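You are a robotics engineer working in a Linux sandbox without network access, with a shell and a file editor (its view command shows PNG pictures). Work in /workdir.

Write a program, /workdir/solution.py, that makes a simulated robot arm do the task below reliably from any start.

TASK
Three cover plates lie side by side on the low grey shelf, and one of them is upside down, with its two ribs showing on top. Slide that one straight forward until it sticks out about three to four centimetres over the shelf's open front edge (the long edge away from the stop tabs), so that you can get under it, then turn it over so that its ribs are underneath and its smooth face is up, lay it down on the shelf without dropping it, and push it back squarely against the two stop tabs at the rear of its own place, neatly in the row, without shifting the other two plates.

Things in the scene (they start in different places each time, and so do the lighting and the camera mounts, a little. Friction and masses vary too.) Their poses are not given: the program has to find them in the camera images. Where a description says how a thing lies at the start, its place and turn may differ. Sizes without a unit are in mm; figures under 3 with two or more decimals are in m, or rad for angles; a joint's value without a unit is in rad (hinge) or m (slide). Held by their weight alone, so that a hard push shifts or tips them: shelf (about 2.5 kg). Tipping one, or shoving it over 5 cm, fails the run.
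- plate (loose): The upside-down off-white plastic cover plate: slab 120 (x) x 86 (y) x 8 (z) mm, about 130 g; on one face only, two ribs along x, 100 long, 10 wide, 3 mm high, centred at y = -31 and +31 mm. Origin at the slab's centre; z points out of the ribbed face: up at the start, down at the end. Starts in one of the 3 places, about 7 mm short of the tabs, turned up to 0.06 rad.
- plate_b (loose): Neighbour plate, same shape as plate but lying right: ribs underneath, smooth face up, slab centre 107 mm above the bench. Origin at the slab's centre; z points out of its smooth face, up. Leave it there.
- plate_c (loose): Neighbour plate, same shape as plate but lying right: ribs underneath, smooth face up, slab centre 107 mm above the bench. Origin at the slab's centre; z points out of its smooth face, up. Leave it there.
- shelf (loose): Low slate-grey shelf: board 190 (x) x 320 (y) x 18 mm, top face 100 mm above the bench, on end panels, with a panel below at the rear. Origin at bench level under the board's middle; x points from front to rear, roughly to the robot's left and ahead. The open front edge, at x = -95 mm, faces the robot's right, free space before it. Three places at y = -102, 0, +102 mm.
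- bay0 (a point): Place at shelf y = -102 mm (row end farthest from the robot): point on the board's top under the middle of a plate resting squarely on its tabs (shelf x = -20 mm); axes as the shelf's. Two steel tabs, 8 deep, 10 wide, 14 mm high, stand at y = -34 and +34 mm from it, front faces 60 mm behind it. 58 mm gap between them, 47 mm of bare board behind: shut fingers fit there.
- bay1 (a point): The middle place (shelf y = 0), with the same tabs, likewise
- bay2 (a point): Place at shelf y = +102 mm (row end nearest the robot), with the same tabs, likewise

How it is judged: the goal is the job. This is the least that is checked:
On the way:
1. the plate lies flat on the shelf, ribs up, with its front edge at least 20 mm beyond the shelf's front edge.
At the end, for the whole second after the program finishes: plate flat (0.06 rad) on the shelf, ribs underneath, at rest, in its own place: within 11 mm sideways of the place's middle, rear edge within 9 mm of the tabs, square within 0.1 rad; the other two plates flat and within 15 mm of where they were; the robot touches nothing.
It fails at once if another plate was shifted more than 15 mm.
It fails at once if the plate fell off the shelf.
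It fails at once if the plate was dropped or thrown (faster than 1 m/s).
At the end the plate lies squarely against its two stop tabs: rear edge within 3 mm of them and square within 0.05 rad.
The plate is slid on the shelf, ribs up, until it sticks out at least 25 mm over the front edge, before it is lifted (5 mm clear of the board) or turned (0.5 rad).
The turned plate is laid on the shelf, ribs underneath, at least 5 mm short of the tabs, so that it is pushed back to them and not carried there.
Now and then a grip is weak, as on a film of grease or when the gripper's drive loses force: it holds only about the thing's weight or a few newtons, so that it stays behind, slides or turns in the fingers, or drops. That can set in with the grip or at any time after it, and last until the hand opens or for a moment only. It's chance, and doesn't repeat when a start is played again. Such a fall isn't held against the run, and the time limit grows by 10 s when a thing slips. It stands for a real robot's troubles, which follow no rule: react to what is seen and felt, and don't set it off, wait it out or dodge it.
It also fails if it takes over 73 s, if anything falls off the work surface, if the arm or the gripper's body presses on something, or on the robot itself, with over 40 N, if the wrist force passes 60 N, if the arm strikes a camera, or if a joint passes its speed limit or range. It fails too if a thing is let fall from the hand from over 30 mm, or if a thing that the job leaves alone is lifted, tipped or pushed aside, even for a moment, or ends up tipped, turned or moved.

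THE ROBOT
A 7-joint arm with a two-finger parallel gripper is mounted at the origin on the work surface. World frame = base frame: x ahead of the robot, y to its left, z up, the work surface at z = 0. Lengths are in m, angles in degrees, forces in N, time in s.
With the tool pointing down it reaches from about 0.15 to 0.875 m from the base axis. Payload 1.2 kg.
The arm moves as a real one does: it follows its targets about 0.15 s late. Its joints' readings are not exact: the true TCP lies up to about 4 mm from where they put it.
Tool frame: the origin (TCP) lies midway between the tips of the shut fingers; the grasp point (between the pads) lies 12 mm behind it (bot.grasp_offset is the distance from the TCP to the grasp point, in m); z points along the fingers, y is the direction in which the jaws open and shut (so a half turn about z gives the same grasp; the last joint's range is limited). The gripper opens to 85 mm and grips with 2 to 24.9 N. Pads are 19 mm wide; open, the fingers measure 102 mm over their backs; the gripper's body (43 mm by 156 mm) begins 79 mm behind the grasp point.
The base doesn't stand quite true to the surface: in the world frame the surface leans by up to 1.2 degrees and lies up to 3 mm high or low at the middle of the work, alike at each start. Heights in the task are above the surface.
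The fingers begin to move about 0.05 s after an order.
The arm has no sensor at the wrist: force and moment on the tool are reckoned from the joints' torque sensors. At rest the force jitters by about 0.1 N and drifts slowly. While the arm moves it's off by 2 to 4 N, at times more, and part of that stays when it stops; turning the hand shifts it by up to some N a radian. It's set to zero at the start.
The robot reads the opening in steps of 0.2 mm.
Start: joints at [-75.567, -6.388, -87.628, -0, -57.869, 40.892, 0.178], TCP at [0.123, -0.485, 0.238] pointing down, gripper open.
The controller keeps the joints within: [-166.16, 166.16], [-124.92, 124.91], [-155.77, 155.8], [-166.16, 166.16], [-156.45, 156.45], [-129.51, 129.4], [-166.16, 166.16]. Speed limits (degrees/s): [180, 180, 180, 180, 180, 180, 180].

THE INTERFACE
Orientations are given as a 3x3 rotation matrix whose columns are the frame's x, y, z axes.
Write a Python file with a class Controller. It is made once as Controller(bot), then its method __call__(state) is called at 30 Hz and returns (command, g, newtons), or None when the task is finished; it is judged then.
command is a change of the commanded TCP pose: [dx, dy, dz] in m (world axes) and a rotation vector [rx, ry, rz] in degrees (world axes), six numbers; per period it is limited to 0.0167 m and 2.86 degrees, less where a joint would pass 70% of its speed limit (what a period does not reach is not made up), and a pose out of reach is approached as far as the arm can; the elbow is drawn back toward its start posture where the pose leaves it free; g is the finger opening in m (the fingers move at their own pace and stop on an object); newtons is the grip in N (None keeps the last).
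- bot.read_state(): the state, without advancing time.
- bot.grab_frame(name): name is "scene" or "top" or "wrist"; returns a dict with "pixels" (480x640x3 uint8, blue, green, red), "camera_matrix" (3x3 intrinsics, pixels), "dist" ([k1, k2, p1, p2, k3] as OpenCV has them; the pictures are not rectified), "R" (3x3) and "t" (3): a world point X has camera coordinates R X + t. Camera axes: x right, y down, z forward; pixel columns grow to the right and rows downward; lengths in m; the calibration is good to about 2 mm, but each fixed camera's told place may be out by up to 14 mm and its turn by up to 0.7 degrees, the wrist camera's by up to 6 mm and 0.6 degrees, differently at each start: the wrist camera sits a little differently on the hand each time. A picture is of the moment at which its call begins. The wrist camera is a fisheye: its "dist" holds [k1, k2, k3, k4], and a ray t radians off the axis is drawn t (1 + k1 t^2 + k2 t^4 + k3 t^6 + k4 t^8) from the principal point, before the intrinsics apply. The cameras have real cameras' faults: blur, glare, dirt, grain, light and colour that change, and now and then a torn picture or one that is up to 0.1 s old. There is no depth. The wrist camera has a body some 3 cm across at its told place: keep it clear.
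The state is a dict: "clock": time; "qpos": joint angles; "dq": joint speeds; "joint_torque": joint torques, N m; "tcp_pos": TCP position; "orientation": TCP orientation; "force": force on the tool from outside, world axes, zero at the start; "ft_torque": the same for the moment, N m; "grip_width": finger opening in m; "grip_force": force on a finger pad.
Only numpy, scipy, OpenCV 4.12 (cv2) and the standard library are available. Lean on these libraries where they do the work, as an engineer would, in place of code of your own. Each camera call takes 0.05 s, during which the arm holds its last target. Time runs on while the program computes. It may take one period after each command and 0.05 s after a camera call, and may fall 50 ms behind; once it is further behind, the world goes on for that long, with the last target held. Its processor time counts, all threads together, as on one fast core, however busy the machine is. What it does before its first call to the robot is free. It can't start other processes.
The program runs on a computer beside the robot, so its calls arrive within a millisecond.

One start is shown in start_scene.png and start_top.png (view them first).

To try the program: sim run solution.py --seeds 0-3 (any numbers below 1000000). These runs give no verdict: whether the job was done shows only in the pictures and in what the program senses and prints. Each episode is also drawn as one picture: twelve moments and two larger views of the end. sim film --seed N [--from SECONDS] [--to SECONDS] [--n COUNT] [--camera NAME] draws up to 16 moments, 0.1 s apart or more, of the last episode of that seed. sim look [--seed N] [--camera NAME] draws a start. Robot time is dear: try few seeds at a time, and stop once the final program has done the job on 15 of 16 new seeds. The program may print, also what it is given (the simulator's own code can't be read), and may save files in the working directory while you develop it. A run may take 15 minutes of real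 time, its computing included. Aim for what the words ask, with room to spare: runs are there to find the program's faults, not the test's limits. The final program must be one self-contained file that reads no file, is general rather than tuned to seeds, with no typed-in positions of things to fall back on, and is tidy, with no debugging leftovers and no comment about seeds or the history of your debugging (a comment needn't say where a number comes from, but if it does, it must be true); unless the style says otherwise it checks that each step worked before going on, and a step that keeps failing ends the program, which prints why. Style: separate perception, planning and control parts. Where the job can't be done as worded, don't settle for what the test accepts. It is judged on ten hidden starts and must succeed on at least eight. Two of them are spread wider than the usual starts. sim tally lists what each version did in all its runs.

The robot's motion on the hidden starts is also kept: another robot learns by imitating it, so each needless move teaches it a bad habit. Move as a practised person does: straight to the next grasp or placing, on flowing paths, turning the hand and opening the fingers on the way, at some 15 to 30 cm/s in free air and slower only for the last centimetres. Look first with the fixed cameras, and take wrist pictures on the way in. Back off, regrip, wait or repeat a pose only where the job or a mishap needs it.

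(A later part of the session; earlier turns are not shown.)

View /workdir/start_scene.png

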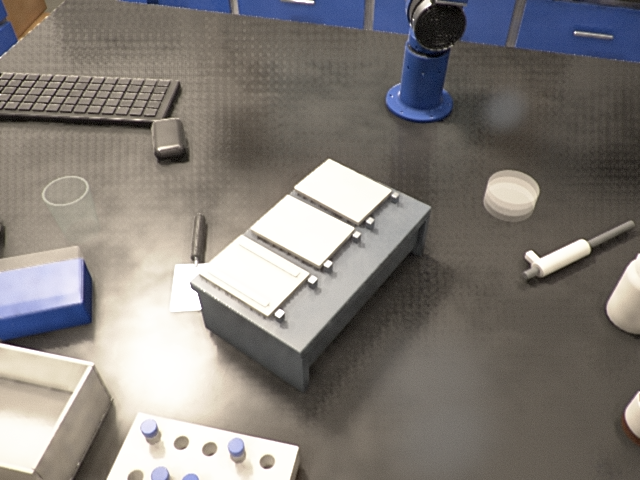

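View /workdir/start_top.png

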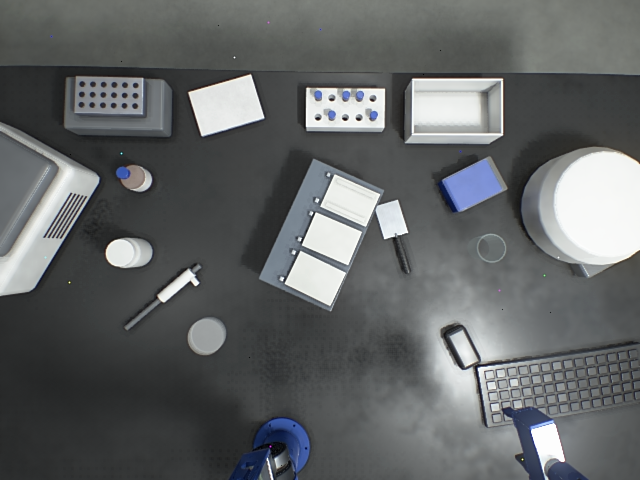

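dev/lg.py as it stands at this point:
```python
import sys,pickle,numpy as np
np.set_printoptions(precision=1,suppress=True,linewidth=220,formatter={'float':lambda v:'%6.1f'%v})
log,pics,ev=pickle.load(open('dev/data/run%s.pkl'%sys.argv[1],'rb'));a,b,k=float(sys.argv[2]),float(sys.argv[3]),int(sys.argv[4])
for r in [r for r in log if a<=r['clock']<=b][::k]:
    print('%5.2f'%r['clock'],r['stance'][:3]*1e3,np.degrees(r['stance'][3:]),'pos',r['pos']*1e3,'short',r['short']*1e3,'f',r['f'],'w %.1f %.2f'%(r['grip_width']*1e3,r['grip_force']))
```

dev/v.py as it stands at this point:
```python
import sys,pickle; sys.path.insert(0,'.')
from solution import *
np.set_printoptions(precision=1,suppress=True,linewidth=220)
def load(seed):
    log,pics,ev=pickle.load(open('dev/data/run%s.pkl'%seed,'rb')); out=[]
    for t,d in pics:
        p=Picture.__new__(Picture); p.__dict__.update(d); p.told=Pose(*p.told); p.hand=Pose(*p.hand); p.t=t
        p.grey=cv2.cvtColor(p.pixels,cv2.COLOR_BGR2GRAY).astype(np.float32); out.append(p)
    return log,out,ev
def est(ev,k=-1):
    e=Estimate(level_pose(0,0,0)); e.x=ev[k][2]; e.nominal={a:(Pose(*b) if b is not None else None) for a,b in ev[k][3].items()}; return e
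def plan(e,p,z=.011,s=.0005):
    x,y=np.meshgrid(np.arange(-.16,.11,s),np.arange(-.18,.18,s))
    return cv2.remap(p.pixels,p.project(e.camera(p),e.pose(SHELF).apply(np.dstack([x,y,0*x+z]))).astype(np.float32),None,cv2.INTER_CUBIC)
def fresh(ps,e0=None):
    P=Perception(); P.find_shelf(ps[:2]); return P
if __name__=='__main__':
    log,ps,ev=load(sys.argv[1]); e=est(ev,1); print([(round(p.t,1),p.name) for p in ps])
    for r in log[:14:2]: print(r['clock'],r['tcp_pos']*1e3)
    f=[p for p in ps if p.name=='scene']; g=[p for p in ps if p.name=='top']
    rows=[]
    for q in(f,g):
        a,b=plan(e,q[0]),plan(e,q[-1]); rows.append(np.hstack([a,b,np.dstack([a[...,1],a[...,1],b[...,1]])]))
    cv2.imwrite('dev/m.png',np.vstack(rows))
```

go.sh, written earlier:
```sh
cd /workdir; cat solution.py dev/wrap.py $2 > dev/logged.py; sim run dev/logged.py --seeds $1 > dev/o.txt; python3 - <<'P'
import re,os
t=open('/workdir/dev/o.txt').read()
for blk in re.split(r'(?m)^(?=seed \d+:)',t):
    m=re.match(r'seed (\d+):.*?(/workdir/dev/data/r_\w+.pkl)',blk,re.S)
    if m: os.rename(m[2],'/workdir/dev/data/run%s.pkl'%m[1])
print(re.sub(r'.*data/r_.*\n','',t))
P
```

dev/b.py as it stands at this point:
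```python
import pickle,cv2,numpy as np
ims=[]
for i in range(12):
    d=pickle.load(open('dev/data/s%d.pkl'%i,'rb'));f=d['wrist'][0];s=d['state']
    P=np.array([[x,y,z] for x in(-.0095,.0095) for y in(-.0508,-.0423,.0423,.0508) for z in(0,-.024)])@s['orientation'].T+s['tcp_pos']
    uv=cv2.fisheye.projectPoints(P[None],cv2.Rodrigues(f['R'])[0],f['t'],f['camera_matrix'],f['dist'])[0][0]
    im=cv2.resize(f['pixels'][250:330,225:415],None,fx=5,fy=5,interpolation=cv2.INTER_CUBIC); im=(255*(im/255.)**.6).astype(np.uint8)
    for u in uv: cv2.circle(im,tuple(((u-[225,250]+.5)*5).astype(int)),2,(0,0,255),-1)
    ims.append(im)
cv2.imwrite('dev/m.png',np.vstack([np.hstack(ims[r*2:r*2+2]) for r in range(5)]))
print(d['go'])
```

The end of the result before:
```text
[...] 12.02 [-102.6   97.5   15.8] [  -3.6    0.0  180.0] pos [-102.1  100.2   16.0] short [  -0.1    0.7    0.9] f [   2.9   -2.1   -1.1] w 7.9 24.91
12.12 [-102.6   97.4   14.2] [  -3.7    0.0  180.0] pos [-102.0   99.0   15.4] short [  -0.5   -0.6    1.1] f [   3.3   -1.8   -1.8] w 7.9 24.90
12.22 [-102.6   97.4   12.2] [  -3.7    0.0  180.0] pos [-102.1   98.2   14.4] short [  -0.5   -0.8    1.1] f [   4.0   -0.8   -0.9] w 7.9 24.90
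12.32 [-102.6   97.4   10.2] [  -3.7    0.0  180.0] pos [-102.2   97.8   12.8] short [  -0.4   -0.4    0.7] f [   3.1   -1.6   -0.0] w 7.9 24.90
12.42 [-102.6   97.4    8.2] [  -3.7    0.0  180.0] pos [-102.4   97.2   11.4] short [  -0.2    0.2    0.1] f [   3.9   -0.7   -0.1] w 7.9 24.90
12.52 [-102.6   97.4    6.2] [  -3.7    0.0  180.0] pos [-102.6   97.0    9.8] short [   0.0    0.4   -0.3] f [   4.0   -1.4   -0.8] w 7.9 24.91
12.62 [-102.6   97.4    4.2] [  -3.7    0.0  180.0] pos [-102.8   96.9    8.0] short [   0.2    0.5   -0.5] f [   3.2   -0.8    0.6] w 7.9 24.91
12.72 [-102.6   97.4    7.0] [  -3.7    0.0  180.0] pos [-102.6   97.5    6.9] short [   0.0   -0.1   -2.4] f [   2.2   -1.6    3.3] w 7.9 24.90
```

```bash
cd /workdir; cat > dev/f1.py <<'E'
def fault(s,st,r):
    A=s.arm; c,g,n=r; b=s.perception.bay
    if A.stance is None or getattr(s,'fdone',0): return r
    roll=np.degrees(A.stance.roll)
    if b==1:
        if g>0 and roll>5: s.fdone=1
        elif roll>5: n=2
    else:
        if roll>(65 if b==0 else 135):
            s.fk=getattr(s,'fk',0)+1; g=.03 if s.fk<12 else g
            if s.fk>12: s.fdone=1
    return c,g,n
E
sim run --help | tail -3; bash dev/go.sh 6,8,3 dev/f1.py
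```

```text
  -h, --help     show this help message and exit
  --seeds SEEDS
  --film
seed 6: ran (17.3 s, 0.1 s of it while the program computed)
  peaks (forces smoothed over 0.04 s; joint_speed as a share of its limit): {'wrist_N': 3.33, 'joint_speed': 0.48}
  printed:
     0.00 shelf [537.5 -80.5  99.1] 64.7 bay 1 [-0.2  5.8 -0.3] [-9.4  1.3  7.   1. ] [-8.9  1.2  4.   0.5] [-7.7  0.1  7.   1.5]
     4.43 feel True [47.3  1.   1.7]
     5.57 plate True [-50.8   1.7   3.9   0.8] overhang 35.8
     8.52 grasp True w 7.9 f 24.9 [ 0.4  0.1 -0.3] [-4.1 -0.5  2.6] [-61.4  37.5 -96.5  64.4 -61.4  54.2 -48.7]
    11.48 plate True [-52.9   6.7  17.    8. ] overhang 37.3
    12.38 feel True [-103.2   -3.    11.8]
    13.02 plate True [-53.5  -0.8   7.    0.5] overhang 38.5
    15.15 feel True [-81.   -0.9  12.2]
    15.75 plate True [-1.6 -0.6  7.   0.8] overhang -13.4
    Done: the plate lies smooth face up against its tabs.
    15.75 end [-9.   1.2  7.3  1.1] [-1.4 -0.6  7.   0.8] [-7.6  0.   7.1  1.9] shelf [539.2 -79.8  99.8]
seed 8: ran (19.74 s, 0.07 s of it while the program computed)
  peaks (forces smoothed over 0.04 s; joint_speed as a share of its limit): {'wrist_N': 40.94, 'joint_speed': 0.52}
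  printed:
     0.00 shelf [550.9 -45.3  99.8] 64.1 bay 0 [ 6.5  0.  -0.1] [-6.5  0.8  4.  -2. ] [-8.8  0.7  7.   0.2] [-7.1  1.6  7.   0.4]
     4.81 feel True [  50.5 -101.1    1. ]
     6.01 plate True [-50.   -2.    4.    0.2] overhang 35.0
     8.93 grasp True w 7.9 f 24.9 [ 0.6  0.2 -0.5] [ 3.1  3.  -4.1] [-54.   43.6 -86.5  71.8 -57.2  53.7 -42.5]
    The plate is not in the fingers; looking for it.
    11.49 plate True [-43.9 -16.9   3.4  27.1] overhang 22.3
    11.49 plate True [-43.8 -16.9   3.5  27.1] overhang 22.2
    15.78 feel True [  24.8 -116.2    0.5]
    16.54 plate True [-58.9 -15.7   3.7  24.7] overhang 38.4
    Giving up: the hand ran into something.
    18.29 end [-59.7 -15.9   3.7  24.1] [-9.2  0.6  7.1  0.3] [-7.4  0.9  7.   0.4] shelf [546.1 -42.2 101. ]
seed 3: ran (17.93 s)
  peaks (forces smoothed over 0.04 s; joint_speed as a share of its limit): {'wrist_N': 5.6, 'joint_speed': 0.58}
  printed:
     0.00 shelf [590.   64.2 100.3] 63.6 bay 2 [0.2 0.1 5.5] [-8.9 -1.7  7.   0.1] [-10.7  -0.3   7.    1.6] [-9.3  1.   4.  -2.3]
     4.87 feel True [ 47.5 102.6   2.3]
     6.00 plate True [-49.4  -2.9   3.9   1.3] overhang 34.4
     8.92 grasp True w 7.9 f 24.9 [ 0.9  1.3 -1. ] [-1.6 -0.5 -2.1] [ -54.    20.2 -123.7   67.5  -61.9   44.5  -56.1]
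    11.88 plate True [-49.8   1.3  15.5  -8.1] overhang 34.2
    13.08 feel True [-103.2   97.2    6.9]
    13.72 plate True [-51.7   1.4   7.    0.4] overhang 36.7
    15.78 feel True [-80.5 103.9  11.5]
    16.38 plate True [-1.5  2.2  7.1  0.6] overhang -13.5
    Done: the plate lies smooth face up against its tabs.
    16.38 end [-8.1 -1.9  7.3  0. ] [-10.   -0.3   7.1   1.5] [-1.4  2.3  7.1  0.6] shelf [590.1  61.7 102.4]
seed 3 drawn, picture: /workdir/pics/film_25_3.png
seed 6 drawn, picture: /workdir/pics/film_25_6.png
seed 8 drawn, picture: /workdir/pics/film_25_8.png
3 run
```

```bash
cd /workdir; sim film --seed 8 --from 9.6 --to 18.4 --n 16 --camera scene; python3 dev/lg.py 8 16.5 18.4 2; python3 dev/lg.py 6 8.6 12.9 4
```

View /workdir/pics/film_25_8.png

```text
picture: /workdir/pics/part_0_8.png
16.51 [  -1.5 -115.9    3.0] [   0.0   90.0    0.0] pos [  -1.3 -116.1    2.4] short [  -0.2    0.1    0.6] f [   3.3   -1.7   -0.4] w 0.4 0.10
16.68 [  -1.5 -116.0    4.6] [   0.0   90.0    0.0] pos [  -1.7 -115.8    2.7] short [   0.2   -0.1    0.3] f [   3.4   -2.6   -0.6] w 0.4 0.08
16.74 [  -1.9 -116.1    8.3] [   0.1   89.8    0.0] pos [  -1.7 -115.8    2.8] short [   0.2   -0.2    0.6] f [   3.8   -2.3   -0.9] w 0.4 0.07
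16.81 [  -3.2 -116.8   14.1] [   0.5   89.1    0.0] pos [  -1.8 -115.5    3.4] short [   0.3   -0.4    0.4] f [   3.2   -2.0   -0.5] w 0.4 0.11
16.88 [  -6.0 -118.1   20.6] [   1.4   87.7    0.0] pos [  -2.2 -114.6    4.9] short [   0.6   -1.4    1.3] f [   2.3   -2.2   -1.3] w 0.4 0.01
16.94 [ -10.3 -120.1   27.0] [   2.6   85.6    0.0] pos [  -3.1 -113.6    8.4] short [   0.6   -2.8    2.8] f [   2.2   -2.8   -2.1] w 0.4 0.00
17.01 [ -15.9 -122.7   33.0] [   4.2   82.7    0.0] pos [  -4.8 -114.3   14.3] short [   0.4   -3.0    3.2] f [   2.3   -2.5   -1.2] w 0.4 0.00
17.07 [ -23.0 -125.8   38.5] [   6.2   79.2    0.0] pos [  -7.9 -116.3   20.8] short [  -0.2   -2.8    3.2] f [   3.9   -2.7   -0.7] w 1.0 0.00
17.14 [ -31.3 -129.4   43.5] [   8.4   75.0    0.0] pos [ -12.6 -118.4   27.0] short [  -0.5   -3.0    3.2] f [   4.0   -1.8   -0.8] w 6.6 0.00
17.21 [ -40.6 -133.1   47.9] [  10.8   70.3    0.0] pos [ -18.7 -120.8   32.9] short [  -0.8   -3.4    3.0] f [   3.1   -1.8   -2.4] w 14.5 0.00
17.27 [ -50.0 -136.8   51.3] [  13.1   65.7    0.0] pos [ -27.0 -123.6   39.9] short [  -0.2   -4.0    1.3] f [   3.6   -0.9   -1.0] w 23.0 0.00
17.34 [ -59.6 -140.2   54.0] [  15.2   60.9    0.0] pos [ -37.3 -128.5   45.0] short [   1.1   -2.8    1.0] f [   2.2   -3.5   -1.3] w 30.7 0.00
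17.41 [ -69.4 -143.4   56.0] [  17.3   56.1    0.0] pos [ -46.5 -133.4   48.9] short [   1.0   -1.7    0.9] f [   2.8   -3.2   -0.3] w 33.2 0.00
17.48 [ -79.4 -146.3   57.5] [  19.1   51.3    0.0] pos [ -56.1 -136.7   51.8] short [   1.1   -1.9    0.9] f [   2.5   -3.7   -1.2] w 33.8 0.00
17.54 [ -89.7 -148.9   58.2] [  20.7   46.3    0.0] pos [ -65.8 -140.4   54.1] short [   1.1   -1.5    1.0] f [   2.1   -3.0   -1.7] w 34.0 0.00
17.61 [-100.3 -151.0   58.3] [  22.0   41.3    0.0] pos [ -75.7 -143.8   55.8] short [   1.0   -1.2    1.0] f [   3.0   -3.1   -3.0] w 34.0 0.00
17.68 [-110.9 -152.7   57.5] [  23.0   36.2    0.0] pos [ -85.7 -146.9   56.9] short [   0.9   -0.8    1.1] f [   4.1   -2.9   -2.7] w 34.0 0.00
17.74 [-121.7 -153.9   55.9] [  23.8   31.1    0.0] pos [ -95.9 -149.6   57.2] short [   0.6   -0.5    1.1] f [   3.9   -2.8   -2.5] w 34.0 0.00
17.81 [-132.3 -154.7   53.2] [  24.3   25.9    0.0] pos [-106.3 -151.8   56.8] short [   0.4   -0.1    1.2] f [   3.0   -3.2   -2.5] w 34.0 0.00
17.88 [-142.5 -155.2   49.4] [  24.6   20.7    0.0] pos [-116.8 -153.8   55.4] short [   0.2    0.4    1.4] f [   3.4   -4.1   -2.1] w 34.0 0.00
17.94 [-151.9 -155.3   44.1] [  24.7   15.6    0.0] pos [-127.5 -156.9   53.2] short [   0.2    2.9    2.2] f [   3.5   -4.1   -3.5] w 34.0 0.00
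18.06 [-158.9 -155.3   37.5] [  24.7   10.9    0.0] pos [-147.1 -156.5   46.2] short [   1.8    2.0    3.6] f [   3.9   -3.0   -5.6] w 34.0 0.00
18.12 [-162.6 -155.1   29.7] [  24.7    7.0    0.0] pos [-155.3 -157.1   44.8] short [   5.0    2.5    2.1] f [   3.4   -3.7   -2.3] w 34.0 0.00
18.19 [-162.3 -154.5   21.2] [  24.7    4.0    0.0] pos [-160.2 -157.2   40.1] short [   4.2    2.3    1.8] f [   3.4   -1.9   -2.7] w 34.0 0.00
18.26 [-157.8 -153.0   13.5] [  24.7    2.0    0.0] pos [-164.8 -157.2   31.7] short [   3.5    2.1    2.4] f [   2.7   -3.3   -4.3] w 34.0 0.00
 8.62 [-102.1    1.3    8.9] [   0.8    0.0    0.9] pos [-101.6    1.4    4.7] short [  -0.5   -0.1    0.3] f [  -1.9    3.3    2.7] w 7.9 24.89
 8.75 [-102.1    1.2   14.9] [   0.7    0.0    5.0] pos [-101.6    1.1    6.4] short [  -0.5    0.2    1.1] f [  -1.6    2.7    1.6] w 7.9 24.89
 8.88 [-102.1    1.0   21.8] [   0.6    0.0   12.2] pos [-101.6    1.1   12.2] short [  -0.6    0.1    1.2] f [  -2.6    1.7    1.4] w 8.3 2.02
 9.02 [-102.1    0.8   29.5] [   0.5    0.0   22.1] pos [-101.5    1.0   18.9] short [  -0.6    0.0    1.2] f [  -1.2    1.3    1.3] w 8.1 2.02
 9.15 [-102.1    0.6   36.2] [   0.4    0.0   32.5] pos [-101.5    0.9   26.4] short [  -0.6   -0.0    1.3] f [  -2.6    2.8    2.4] w 8.1 2.01
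 9.28 [-102.0    0.4   41.8] [   0.2    0.0   42.9] pos [-101.5    0.7   33.3] short [  -0.5   -0.0    1.4] f [  -1.6    0.4    1.2] w 8.1 2.00
 9.42 [-102.0    0.2   46.5] [   0.1    0.0   53.3] pos [-101.5    0.5   39.3] short [  -0.6   -0.1    1.3] f [  -2.2    0.0    2.2] w 8.1 2.00
 9.55 [-102.0    0.0   49.9] [   0.0    0.0   63.7] pos [-101.5    0.3   44.2] short [  -0.6   -0.1    1.2] f [  -0.3   -0.4    3.6] w 8.1 1.99
 9.68 [-102.0    0.0   52.0] [   0.0    0.0   74.1] pos [-101.4    0.1   48.2] short [  -0.6   -0.1    1.0] f [  -2.0    0.5    2.2] w 7.9 2.04
 9.82 [-102.0    0.0   52.8] [   0.0    0.0   84.5] pos [-101.1    0.6   51.1] short [  -0.9   -0.6    0.5] f [  -1.9    0.6    2.5] w 7.9 2.00
 9.95 [-102.0    0.0   52.8] [   0.0    0.0   94.9] pos [-100.9    1.1   52.0] short [  -1.1   -1.1    0.7] f [  -1.5   -1.3    2.0] w 7.9 2.00
10.08 [-102.0    0.0   52.0] [   0.0    0.0  105.3] pos [-100.8    1.4   52.2] short [  -1.2   -1.4    0.7] f [  -1.8   -0.4    3.9] w 7.9 2.00
10.22 [-102.0    0.0   50.0] [   0.0    0.0  115.7] pos [-101.2    1.0   52.3] short [  -0.8   -1.0   -0.0] f [  -2.0   -2.3    1.4] w 7.9 2.00
10.35 [-102.0    0.0   46.7] [   0.0    0.0  126.1] pos [-101.4    0.8   51.3] short [  -0.6   -0.8   -0.7] f [  -2.4   -0.4    1.9] w 7.9 2.00
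10.48 [-102.0    0.0   42.1] [   0.0    0.0  136.5] pos [-101.4    1.0   48.6] short [  -0.6   -1.0   -1.0] f [  -0.2   -2.2    2.3] w 7.9 2.00
10.62 [-102.0    0.0   36.6] [   0.0    0.0  146.9] pos [-101.4    1.0   44.4] short [  -0.6   -1.0   -1.1] f [  -1.3   -0.9    1.4] w 7.9 2.00
10.75 [-102.0    0.0   30.6] [   0.0    0.0  157.3] pos [-101.4    0.8   39.0] short [  -0.6   -0.8   -1.0] f [  -3.4   -0.9    0.2] w 8.1 2.00
10.88 [-102.0    0.0   24.7] [   0.0    0.0  167.2] pos [-101.4    0.8   33.2] short [  -0.6   -0.8   -1.1] f [  -2.1   -0.4   -1.5] w 8.1 2.00
11.02 [-102.0    0.0   20.4] [   0.0    0.0  174.3] pos [-101.4    0.7   27.3] short [  -0.6   -0.7   -1.2] f [  -2.7    0.7   -0.8] w 8.1 2.01
11.15 [-102.0    0.0   18.1] [   0.0    0.0  178.2] pos [-101.4    0.7   22.6] short [  -0.6   -0.7   -1.3] f [  -0.3   -1.6   -1.3] w 8.1 2.01
11.28 [-102.0    0.0   17.0] [   0.0    0.0  180.0] pos [-101.4    0.7   19.7] short [  -0.6   -0.7   -1.3] f [  -1.7   -1.7   -0.4] w 8.1 2.01
11.42 [-102.0    0.0   17.0] [   0.0    0.0  180.0] pos [-101.5    0.7   18.3] short [  -0.5   -0.7   -1.1] f [  -2.5   -0.9   -0.2] w 8.1 2.01
11.65 [-102.1   -0.3   17.0] [  -0.8    0.0  180.0] pos [-101.8    0.2   17.2] short [  -0.2   -0.2   -0.2] f [  -2.0   -1.6   -1.1] w 8.1 2.01
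11.78 [-102.7   -1.5   16.8] [  -4.5    0.0  180.0] pos [-101.8   -0.8   16.2] short [  -0.2    0.7    0.8] f [  -1.8   -2.2   -1.3] w 8.1 2.01
11.92 [-103.3   -2.5   16.1] [  -7.6    0.0  180.0] pos [-101.9   -1.4   15.5] short [  -0.7    0.3    1.4] f [  -1.7   -0.8   -0.7] w 8.3 2.02
12.05 [-103.3   -2.6   14.2] [  -8.0    0.0  180.0] pos [-102.7   -1.9   14.9] short [  -0.5   -0.4    1.4] f [  -1.4    0.0   -0.6] w 8.3 2.02
12.18 [-103.3   -2.6   11.5] [  -8.0    0.0  180.0] pos [-103.6   -2.6   13.6] short [   0.2    0.0    1.2] f [  -3.0   -0.9   -2.0] w 8.3 2.02
12.32 [-103.3   -2.6    8.8] [  -8.0    0.0  180.0] pos [-102.8   -2.7   12.1] short [  -0.5    0.1    0.0] f [  -2.9   -1.1   -0.8] w 8.3 2.03
12.45 [-103.7   -2.6    7.0] [  -8.0    0.0  180.0] pos [-103.0   -3.0    6.0] short [  -0.3    0.4   -1.3] f [  -2.0   -1.2   -0.2] w 8.3 0.38
12.58 [-111.6   -1.4    7.0] [  -8.0    0.0  180.0] pos [-103.4   -2.6    7.2] short [   0.0    0.0   -0.2] f [  -1.8   -2.2    0.6] w 18.7 0.00
12.72 [-129.2    1.0    7.0] [  -8.0    0.0  180.0] pos [-108.5   -0.7    7.2] short [  -0.2   -1.2   -0.2] f [  -0.5   -1.9   -1.2] w 20.3 0.00
12.85 [-141.9    2.8    7.0] [  -8.0    0.0  180.0] pos [-123.7    0.9    6.9] short [  -0.9   -0.5    0.1] f [  -1.3   -0.2   -1.1] w 20.5 0.00
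```

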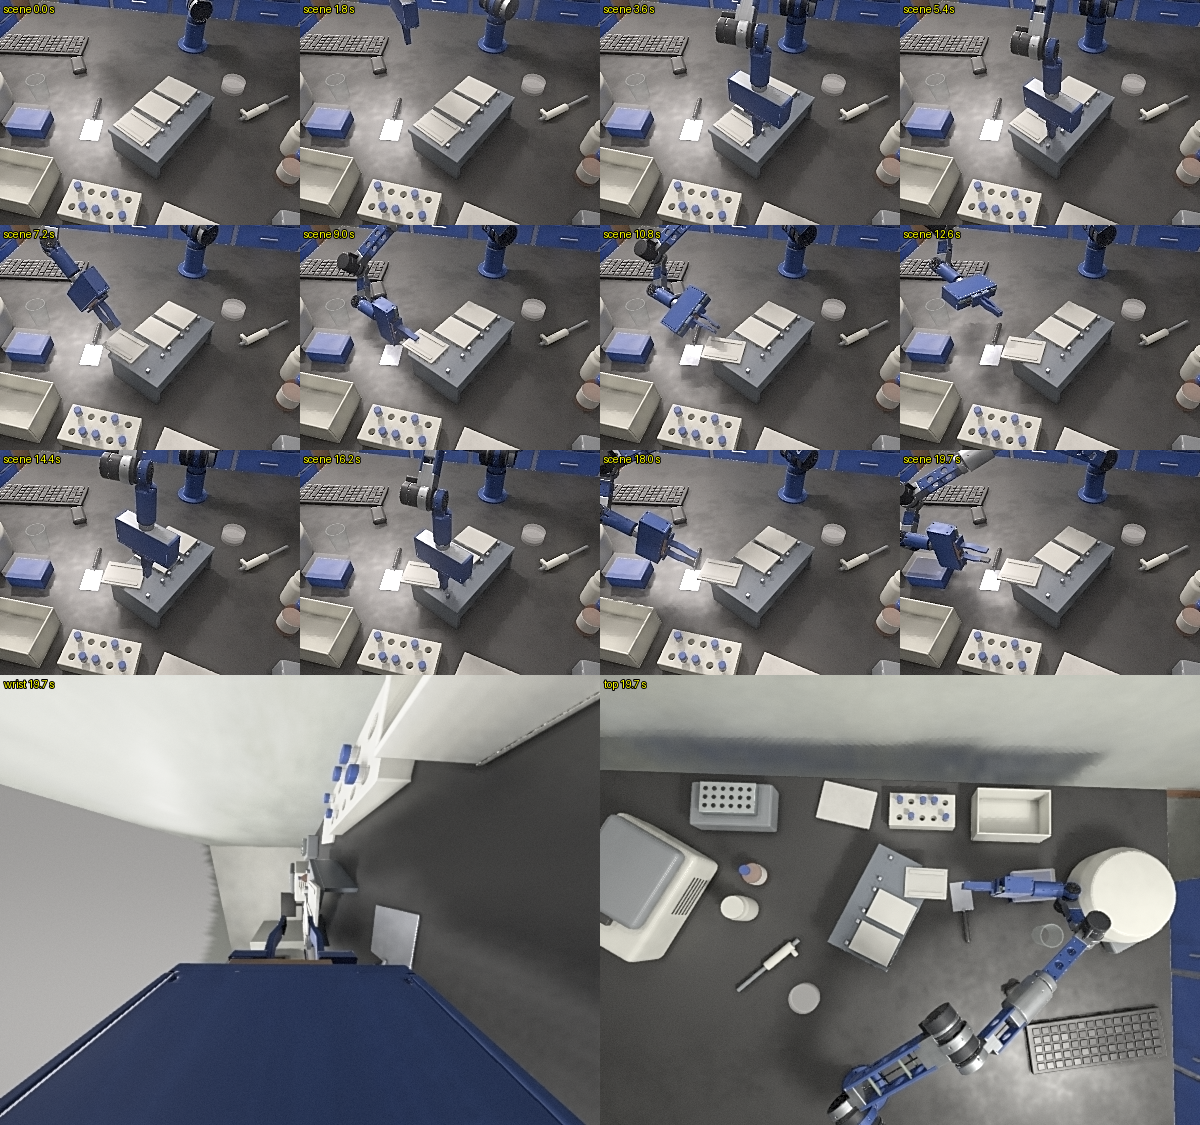

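```bash
cd /workdir; mkdir -p dev/looks; for s in $(seq 100 159); do for c in top scene; do f=$(sim look --seed $s --camera $c | sed 's/picture: //'); mv $f dev/looks/${s}_$c.png; done; done; ls dev/looks | wc -l; sim tally | tail -12
```

```text
120
version 1, dev/grab.py: 2 runs, on seeds 0-1; peak wrist force 0 N, highest fall 0 mm, largest shift of a thing to be left alone 0 mm
version 2, dev/grab.py: 10 runs, on seeds 2-11; peak wrist force 0 N, highest fall 0 mm, largest shift of a thing to be left alone 0 mm
version 3, dev/explore.py: 1 runs, on seeds 0; peak wrist force 9 N, highest fall 0 mm, largest shift of a thing to be left alone 0 mm
version 4, dev/logged.py: 1 runs, on seeds 0; peak wrist force 7 N, highest fall 0 mm, largest shift of a thing to be left alone 3 mm
version 5, dev/logged.py: 3 runs, on seeds 1-3; peak wrist force 6 N, highest fall 0 mm, largest shift of a thing to be left alone 0 mm
version 6, dev/logged.py: 1 runs, on seeds 2; peak wrist force 7 N, highest fall 0 mm, largest shift of a thing to be left alone 0 mm
version 7, dev/logged.py: 4 runs, on seeds 4-7; peak wrist force 7 N, highest fall 0 mm, largest shift of a thing to be left alone 0 mm
version 8, dev/logged.py: 3 runs, on seeds 3,6,8; peak wrist force 41 N, highest fall 11 mm, largest shift of a thing to be left alone 3 mm
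The program as it stands hasn't run.
```

```bash
cd /workdir; cat > dev/clut.py <<'E'
import sys; sys.path.insert(0,'dev')
from v import *
ds=[pickle.load(open('dev/data/s%d.pkl'%i,'rb')) for i in range(12)]
def meanf(n):
    fs=[d[n][0] for d in ds]; R=Rotation.from_matrix([f['R'] for f in fs]).mean().as_matrix(); c=np.mean([-f['R'].T@f['t'] for f in fs],0)
    return dict(fs[0],R=R,t=-R@c)
F={n:meanf(n) for n in('top','scene')}; rows=[]
for s in range(100,160):
    ev=0;out=None
    for n in('scene','top'):
        p=Picture(n,ds[0]['state'],dict(F[n],pixels=cv2.imread('dev/looks/%d_%s.png'%(s,n))),np.zeros(6))
        P=Perception(); sc=P.shelf_search.scores([(p,p.told)],P.WORK_AREA,P.WORK_REACH)[0]; f,_=P.shelf_search.best(sc,P.WORK_AREA)
        e=P.estimate=Estimate(level_pose(*f.p[:2],.1,f.yaw))
        for c in(TOP,SCENE): e.restart(c,[.03]*3+[.03]*3)
        P.look(p,10);P.look(p,4); ev=ev+np.array([P.rib_contrast(p,b) for b in PLATES])
    bay=int(ev.argmax()); S=e.pose(SHELF)
    x,y=np.meshgrid(np.arange(-.62,.11,.002),np.arange(-.3,.2,.002))
    im=cv2.remap(p.pixels,p.project(e.camera(p),S.apply(np.dstack([x,y,0*x-.05]))).astype(np.float32),None,cv2.INTER_LINEAR)
    b=cv2.GaussianBlur(im,(0,0),1.5).astype(int); blue=(b[...,0]-b[...,2]>45)&(x<-.12)&(x>-.5)&(y>-.25)&(y<.05)
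    d=[(x[blue&(abs(y-by)<.028)].max() if (blue&(abs(y-by)<.028)).any() else -9) for by in BAY_Y]
    ym=y[blue].max() if blue.any() else -9
    q=lambda a,b_:(int((a+.62)/.002),int((b_+.3)/.002))
    by=BAY_Y[bay]; cv2.rectangle(im,q(-.25,by-.022),q(-.193,by+.022),(0,0,255),1);cv2.rectangle(im,q(-.31,by-.022),q(-.193,by+.022),(0,255,255),1);cv2.line(im,q(-.46,by),q(-.31,by),(0,255,0),1);cv2.circle(im,q(-.403,by),14,(0,255,0),1)
    cv2.putText(im,str(s),(5,20),0,.6,(0,255,255),2)
    rows.append((bay,ym,im)); print(s,bay,ev,'%.0f'%np.degrees(S.yaw),S.p[:2]*1e3,'box ymax %.0f'%(ym*1e3),np.array(d)*1e3)
ims=[r[2] for r in sorted([r for r in rows if r[0]==0],key=lambda r:-r[1])][:20]; ims+=[ims[0]*0]*(20-len(ims))
cv2.imwrite('dev/m.png',np.vstack([np.hstack(ims[i:i+5]) for i in range(0,20,5)]))
E
python3 dev/clut.py
```

View /workdir/dev/m.png

```text
100 0 [ 6.  -0.  -0.1] 54 [553.2 -51.8] box ymax -220 [-9000. -9000. -9000.]
101 2 [-0.   0.2  2.6] 63 [574.3 -24.8] box ymax -224 [-9000. -9000. -9000.]
102 2 [ 0.1 -0.1  5.5] 67 [532.2  69.3] box ymax -194 [-9000. -9000. -9000.]
103 1 [-0.1  5.4  0. ] 59 [567.5  12.4] box ymax -196 [-9000. -9000. -9000.]
104 2 [ 0.1 -0.   5.9] 56 [611.5  27. ] box ymax -210 [-9000. -9000. -9000.]
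105 2 [-0.   0.   1.9] 61 [592. -13.] box ymax -182 [-9000. -9000. -9000.]
106 2 [-0.1 -0.2  5.9] 69 [612.9   5.9] box ymax -64 [ -350. -9000. -9000.]
107 1 [-0.   6.3 -0.1] 67 [573.7  23.2] box ymax -176 [-9000. -9000. -9000.]
108 1 [-0.1  6.   0. ] 57 [549.7 -78.2] box ymax -192 [-9000. -9000. -9000.]
109 0 [ 5.8 -0.   0. ] 56 [ 579.4 -143.1] box ymax -74 [ -174. -9000. -9000.]
110 0 [ 4.9 -0.  -0. ] 69 [ 533.4 -141.2] box ymax -176 [-9000. -9000. -9000.]
111 2 [-0.1  0.   5.5] 69 [528.2 -47.2] box ymax -104 [ -288. -9000. -9000.]
112 1 [0.1 4.9 0. ] 59 [597.  -17.9] box ymax -198 [-9000. -9000. -9000.]
113 0 [4.  0.1 3.7] 71 [551.5  27.3] box ymax -140 [-9000. -9000. -9000.]
114 0 [ 5.8  0.1 -0. ] 54 [547.6  -1.4] box ymax -232 [-9000. -9000. -9000.]
115 2 [ 0.  -0.1  4.6] 60 [549.9 -63. ] box ymax -196 [-9000. -9000. -9000.]
116 2 [-0.   0.   4.7] 72 [578.7  72.5] box ymax -116 [ -376. -9000. -9000.]
117 1 [-0.4  4.8 -0.1] 61 [563.4  48.4] box ymax -196 [-9000. -9000. -9000.]
118 2 [0.  0.  0.9] 58 [608.7  44. ] box ymax -220 [-9000. -9000. -9000.]
119 1 [-0.   4.3 -0. ] 55 [541.8  24.7] box ymax -214 [-9000. -9000. -9000.]
120 0 [6.  0.2 0.6] 59 [578.7  68.4] box ymax -208 [-9000. -9000. -9000.]
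121 2 [-0.1 -0.2  5.1] 64 [ 563.5 -124.8] box ymax -98 [ -194. -9000. -9000.]
122 0 [6.  0.  0.1] 55 [612.7  27.7] box ymax -248 [-9000. -9000. -9000.]
123 2 [-0.1  0.2  5.7] 53 [584.2  60.1] box ymax -234 [-9000. -9000. -9000.]
124 1 [-0.   5.8 -0. ] 59 [521.3  -3. ] box ymax -9000 [-9000. -9000. -9000.]
125 1 [-0.2  6.   0.4] 73 [588.8  16.6] box ymax -156 [-9000. -9000. -9000.]
126 0 [4.2 0.1 0.1] 57 [594.6 -76.4] box ymax -178 [-9000. -9000. -9000.]
127 0 [ 5.8 -0.1 -0.1] 69 [553.    5.3] box ymax -192 [-9000. -9000. -9000.]
128 1 [0.  5.7 0.1] 60 [548.3 -93.8] box ymax -198 [-9000. -9000. -9000.]
129 1 [0.1 5.1 0.4] 71 [505.  -56.5] box ymax -184 [-9000. -9000. -9000.]
130 0 [ 6.1 -0.2 -0.1] 58 [569.8 -81. ] box ymax -140 [-9000. -9000. -9000.]
131 0 [6.8 0.  0.3] 59 [539.6  -5. ] box ymax -208 [-9000. -9000. -9000.]
132 0 [ 6.1 -0.1  0.1] 68 [598.7  22.6] box ymax -190 [-9000. -9000. -9000.]
133 0 [6.3 0.  0. ] 64 [508.4 -50. ] box ymax -182 [-9000. -9000. -9000.]
134 1 [ 0.2  5.2 -0.1] 68 [568.3 -67.4] box ymax -66 [ -284. -9000. -9000.]
135 2 [0.  0.2 5.2] 72 [581.5  42. ] box ymax -126 [ -370. -9000. -9000.]
136 0 [ 6.5  0.  -0.2] 55 [584.   74.7] box ymax -244 [-9000. -9000. -9000.]
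137 0 [ 5.7  0.  -0.1] 67 [580.  -5.] box ymax -98 [ -340. -9000. -9000.]
138 0 [5.8 0.2 0.3] 72 [582.5 -17.4] box ymax -172 [-9000. -9000. -9000.]
139 2 [0.1 0.3 4.8] 67 [549.  -49.8] box ymax -128 [ -322. -9000. -9000.]
140 1 [-0.   5.9 -0.2] 60 [631.2  64.9] box ymax -204 [-9000. -9000. -9000.]
141 2 [-0.1 -0.4  5.7] 52 [535.3  -7.3] box ymax -9000 [-9000. -9000. -9000.]
142 1 [-0.   4.6  0.5] 72 [543.   25.7] box ymax -196 [-9000. -9000. -9000.]
143 2 [-0.   0.3  5.2] 67 [621.1   5.1] box ymax -162 [-9000. -9000. -9000.]
144 1 [-0.   5.9  0.3] 65 [559.8  44.2] box ymax -190 [-9000. -9000. -9000.]
145 0 [ 5.9 -0.2  0.1] 57 [ 541.5 -106.2] box ymax -188 [-9000. -9000. -9000.]
146 2 [-0.  -0.1  3.5] 58 [582.6  68.2] box ymax -222 [-9000. -9000. -9000.]
147 2 [0.1 0.1 5.4] 71 [512.4 -15.8] box ymax -178 [-9000. -9000. -9000.]
148 2 [ 0.1 -0.1  5.2] 67 [541.   34.6] box ymax -220 [-9000. -9000. -9000.]
149 1 [0.1 5.1 0.1] 65 [561.4 -14.2] box ymax -154 [-9000. -9000. -9000.]
150 1 [0.1 6.  0.1] 66 [567.2 -14.7] box ymax -132 [-9000. -9000. -9000.]
151 0 [ 6.2 -0.1 -0. ] 69 [576.9  -1.9] box ymax -94 [ -382. -9000. -9000.]
152 2 [-0.1 -0.   3.6] 73 [566.3  24.9] box ymax -114 [ -378. -9000. -9000.]
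153 2 [-0.1 -0.2  5.2] 67 [551.5 -53.8] box ymax -150 [-9000. -9000. -9000.]
154 0 [ 6.4 -0.   0.1] 71 [ 562.4 -134.6] box ymax -22 [ -266.  -310. -9000.]
155 2 [ 0.  -0.   4.8] 67 [581.2  39.8] box ymax -136 [-9000. -9000. -9000.]
156 0 [5.9 0.1 0.3] 55 [551.  -79.2] box ymax -188 [-9000. -9000. -9000.]
157 1 [-0.1  5.5  0.1] 56 [574.6  49.4] box ymax -206 [-9000. -9000. -9000.]
158 1 [0.  5.6 0. ] 64 [552.5   6.2] box ymax -134 [-9000. -9000. -9000.]
159 2 [ 0.3 -0.1  5.2] 65 [548.9 -75.3] box ymax -158 [-9000. -9000. -9000.]
```

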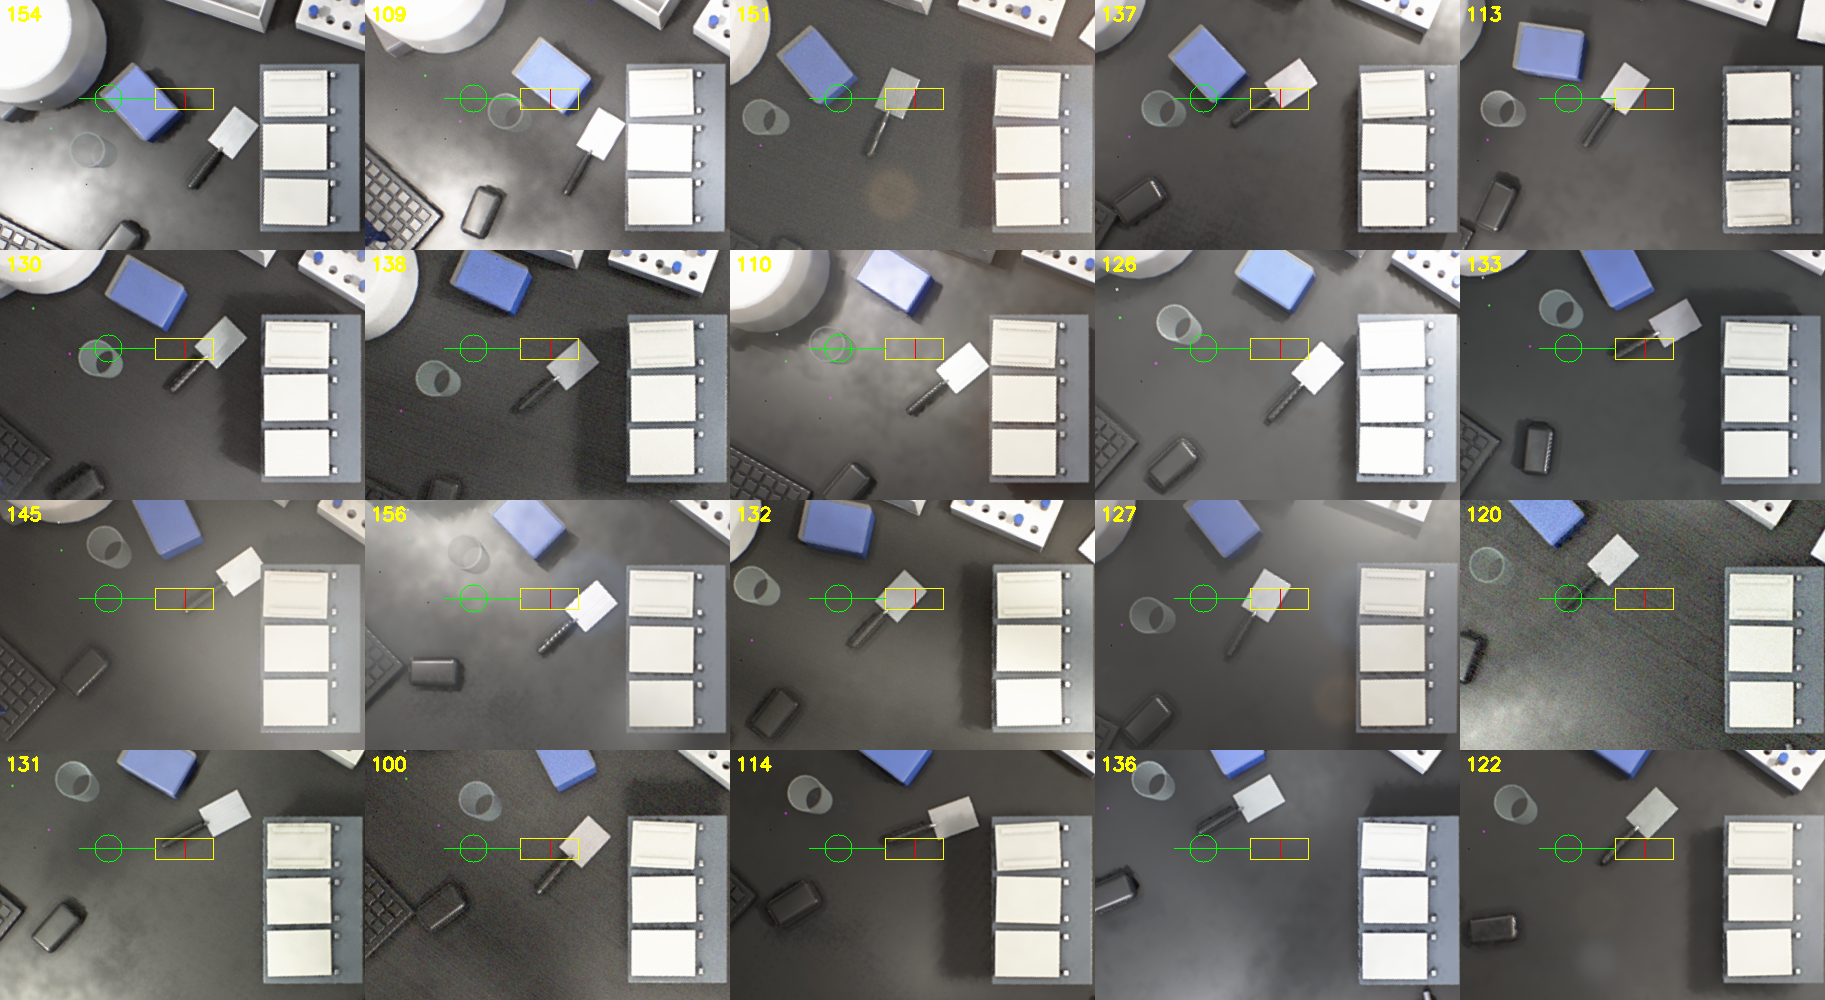

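```bash
cd /workdir; python3 dev/lg.py 8 18.2 18.4 1; python3 - <<'E'
import sys; sys.path.insert(0,'dev')
from v import *
log,ps,ev=load(8); print(log[-1]['qpos'],log[-1]['force'],log[-1]['ft_torque'],log[-2]['ft_torque'],log[-1]['orientation'])
cv2.imwrite('dev/m.png',np.vstack([np.hstack([cv2.resize(ps[-3].pixels[100:340,320:640],None,fx=2.8,fy=2.8),cv2.resize(ps[-2].pixels[60:300,0:320],None,fx=2.8,fy=2.8)]),np.hstack([cv2.resize(cv2.imread('dev/looks/113_scene.png'),(896,672)),cv2.resize(cv2.imread('dev/looks/118_scene.png'),(896,672))])]))
E
```

View /workdir/dev/m.png

```text
18.23 [-160.5 -153.9   17.2] [  24.7    2.9    0.0] pos [-162.6 -157.3   36.1] short [   3.5    2.4    2.0] f [   3.6   -4.3   -4.2] w 34.0 0.00
18.26 [-157.8 -153.0   13.5] [  24.7    2.0    0.0] pos [-164.8 -157.2   31.7] short [   3.5    2.1    2.4] f [   2.7   -3.3   -4.3] w 34.0 0.00
18.29 [-157.8 -153.0   13.5] [  24.7    2.0    0.0] pos [-166.3 -156.4   28.7] short [   3.7    1.4    1.1] f [  -5.2   -1.7   43.8] w 34.0 0.00
[-49.6  59.9 -49.1  62.3 -51.3  78.5 -31.9] [-0.9 -5.9 43.7] [-2.8 -0.2 -0.4] [-0.4  0.1  0.2] [[-1.   0.   0. ]
 [ 0.1  0.1  1. ]
 [ 0.   1.  -0.1]]
```

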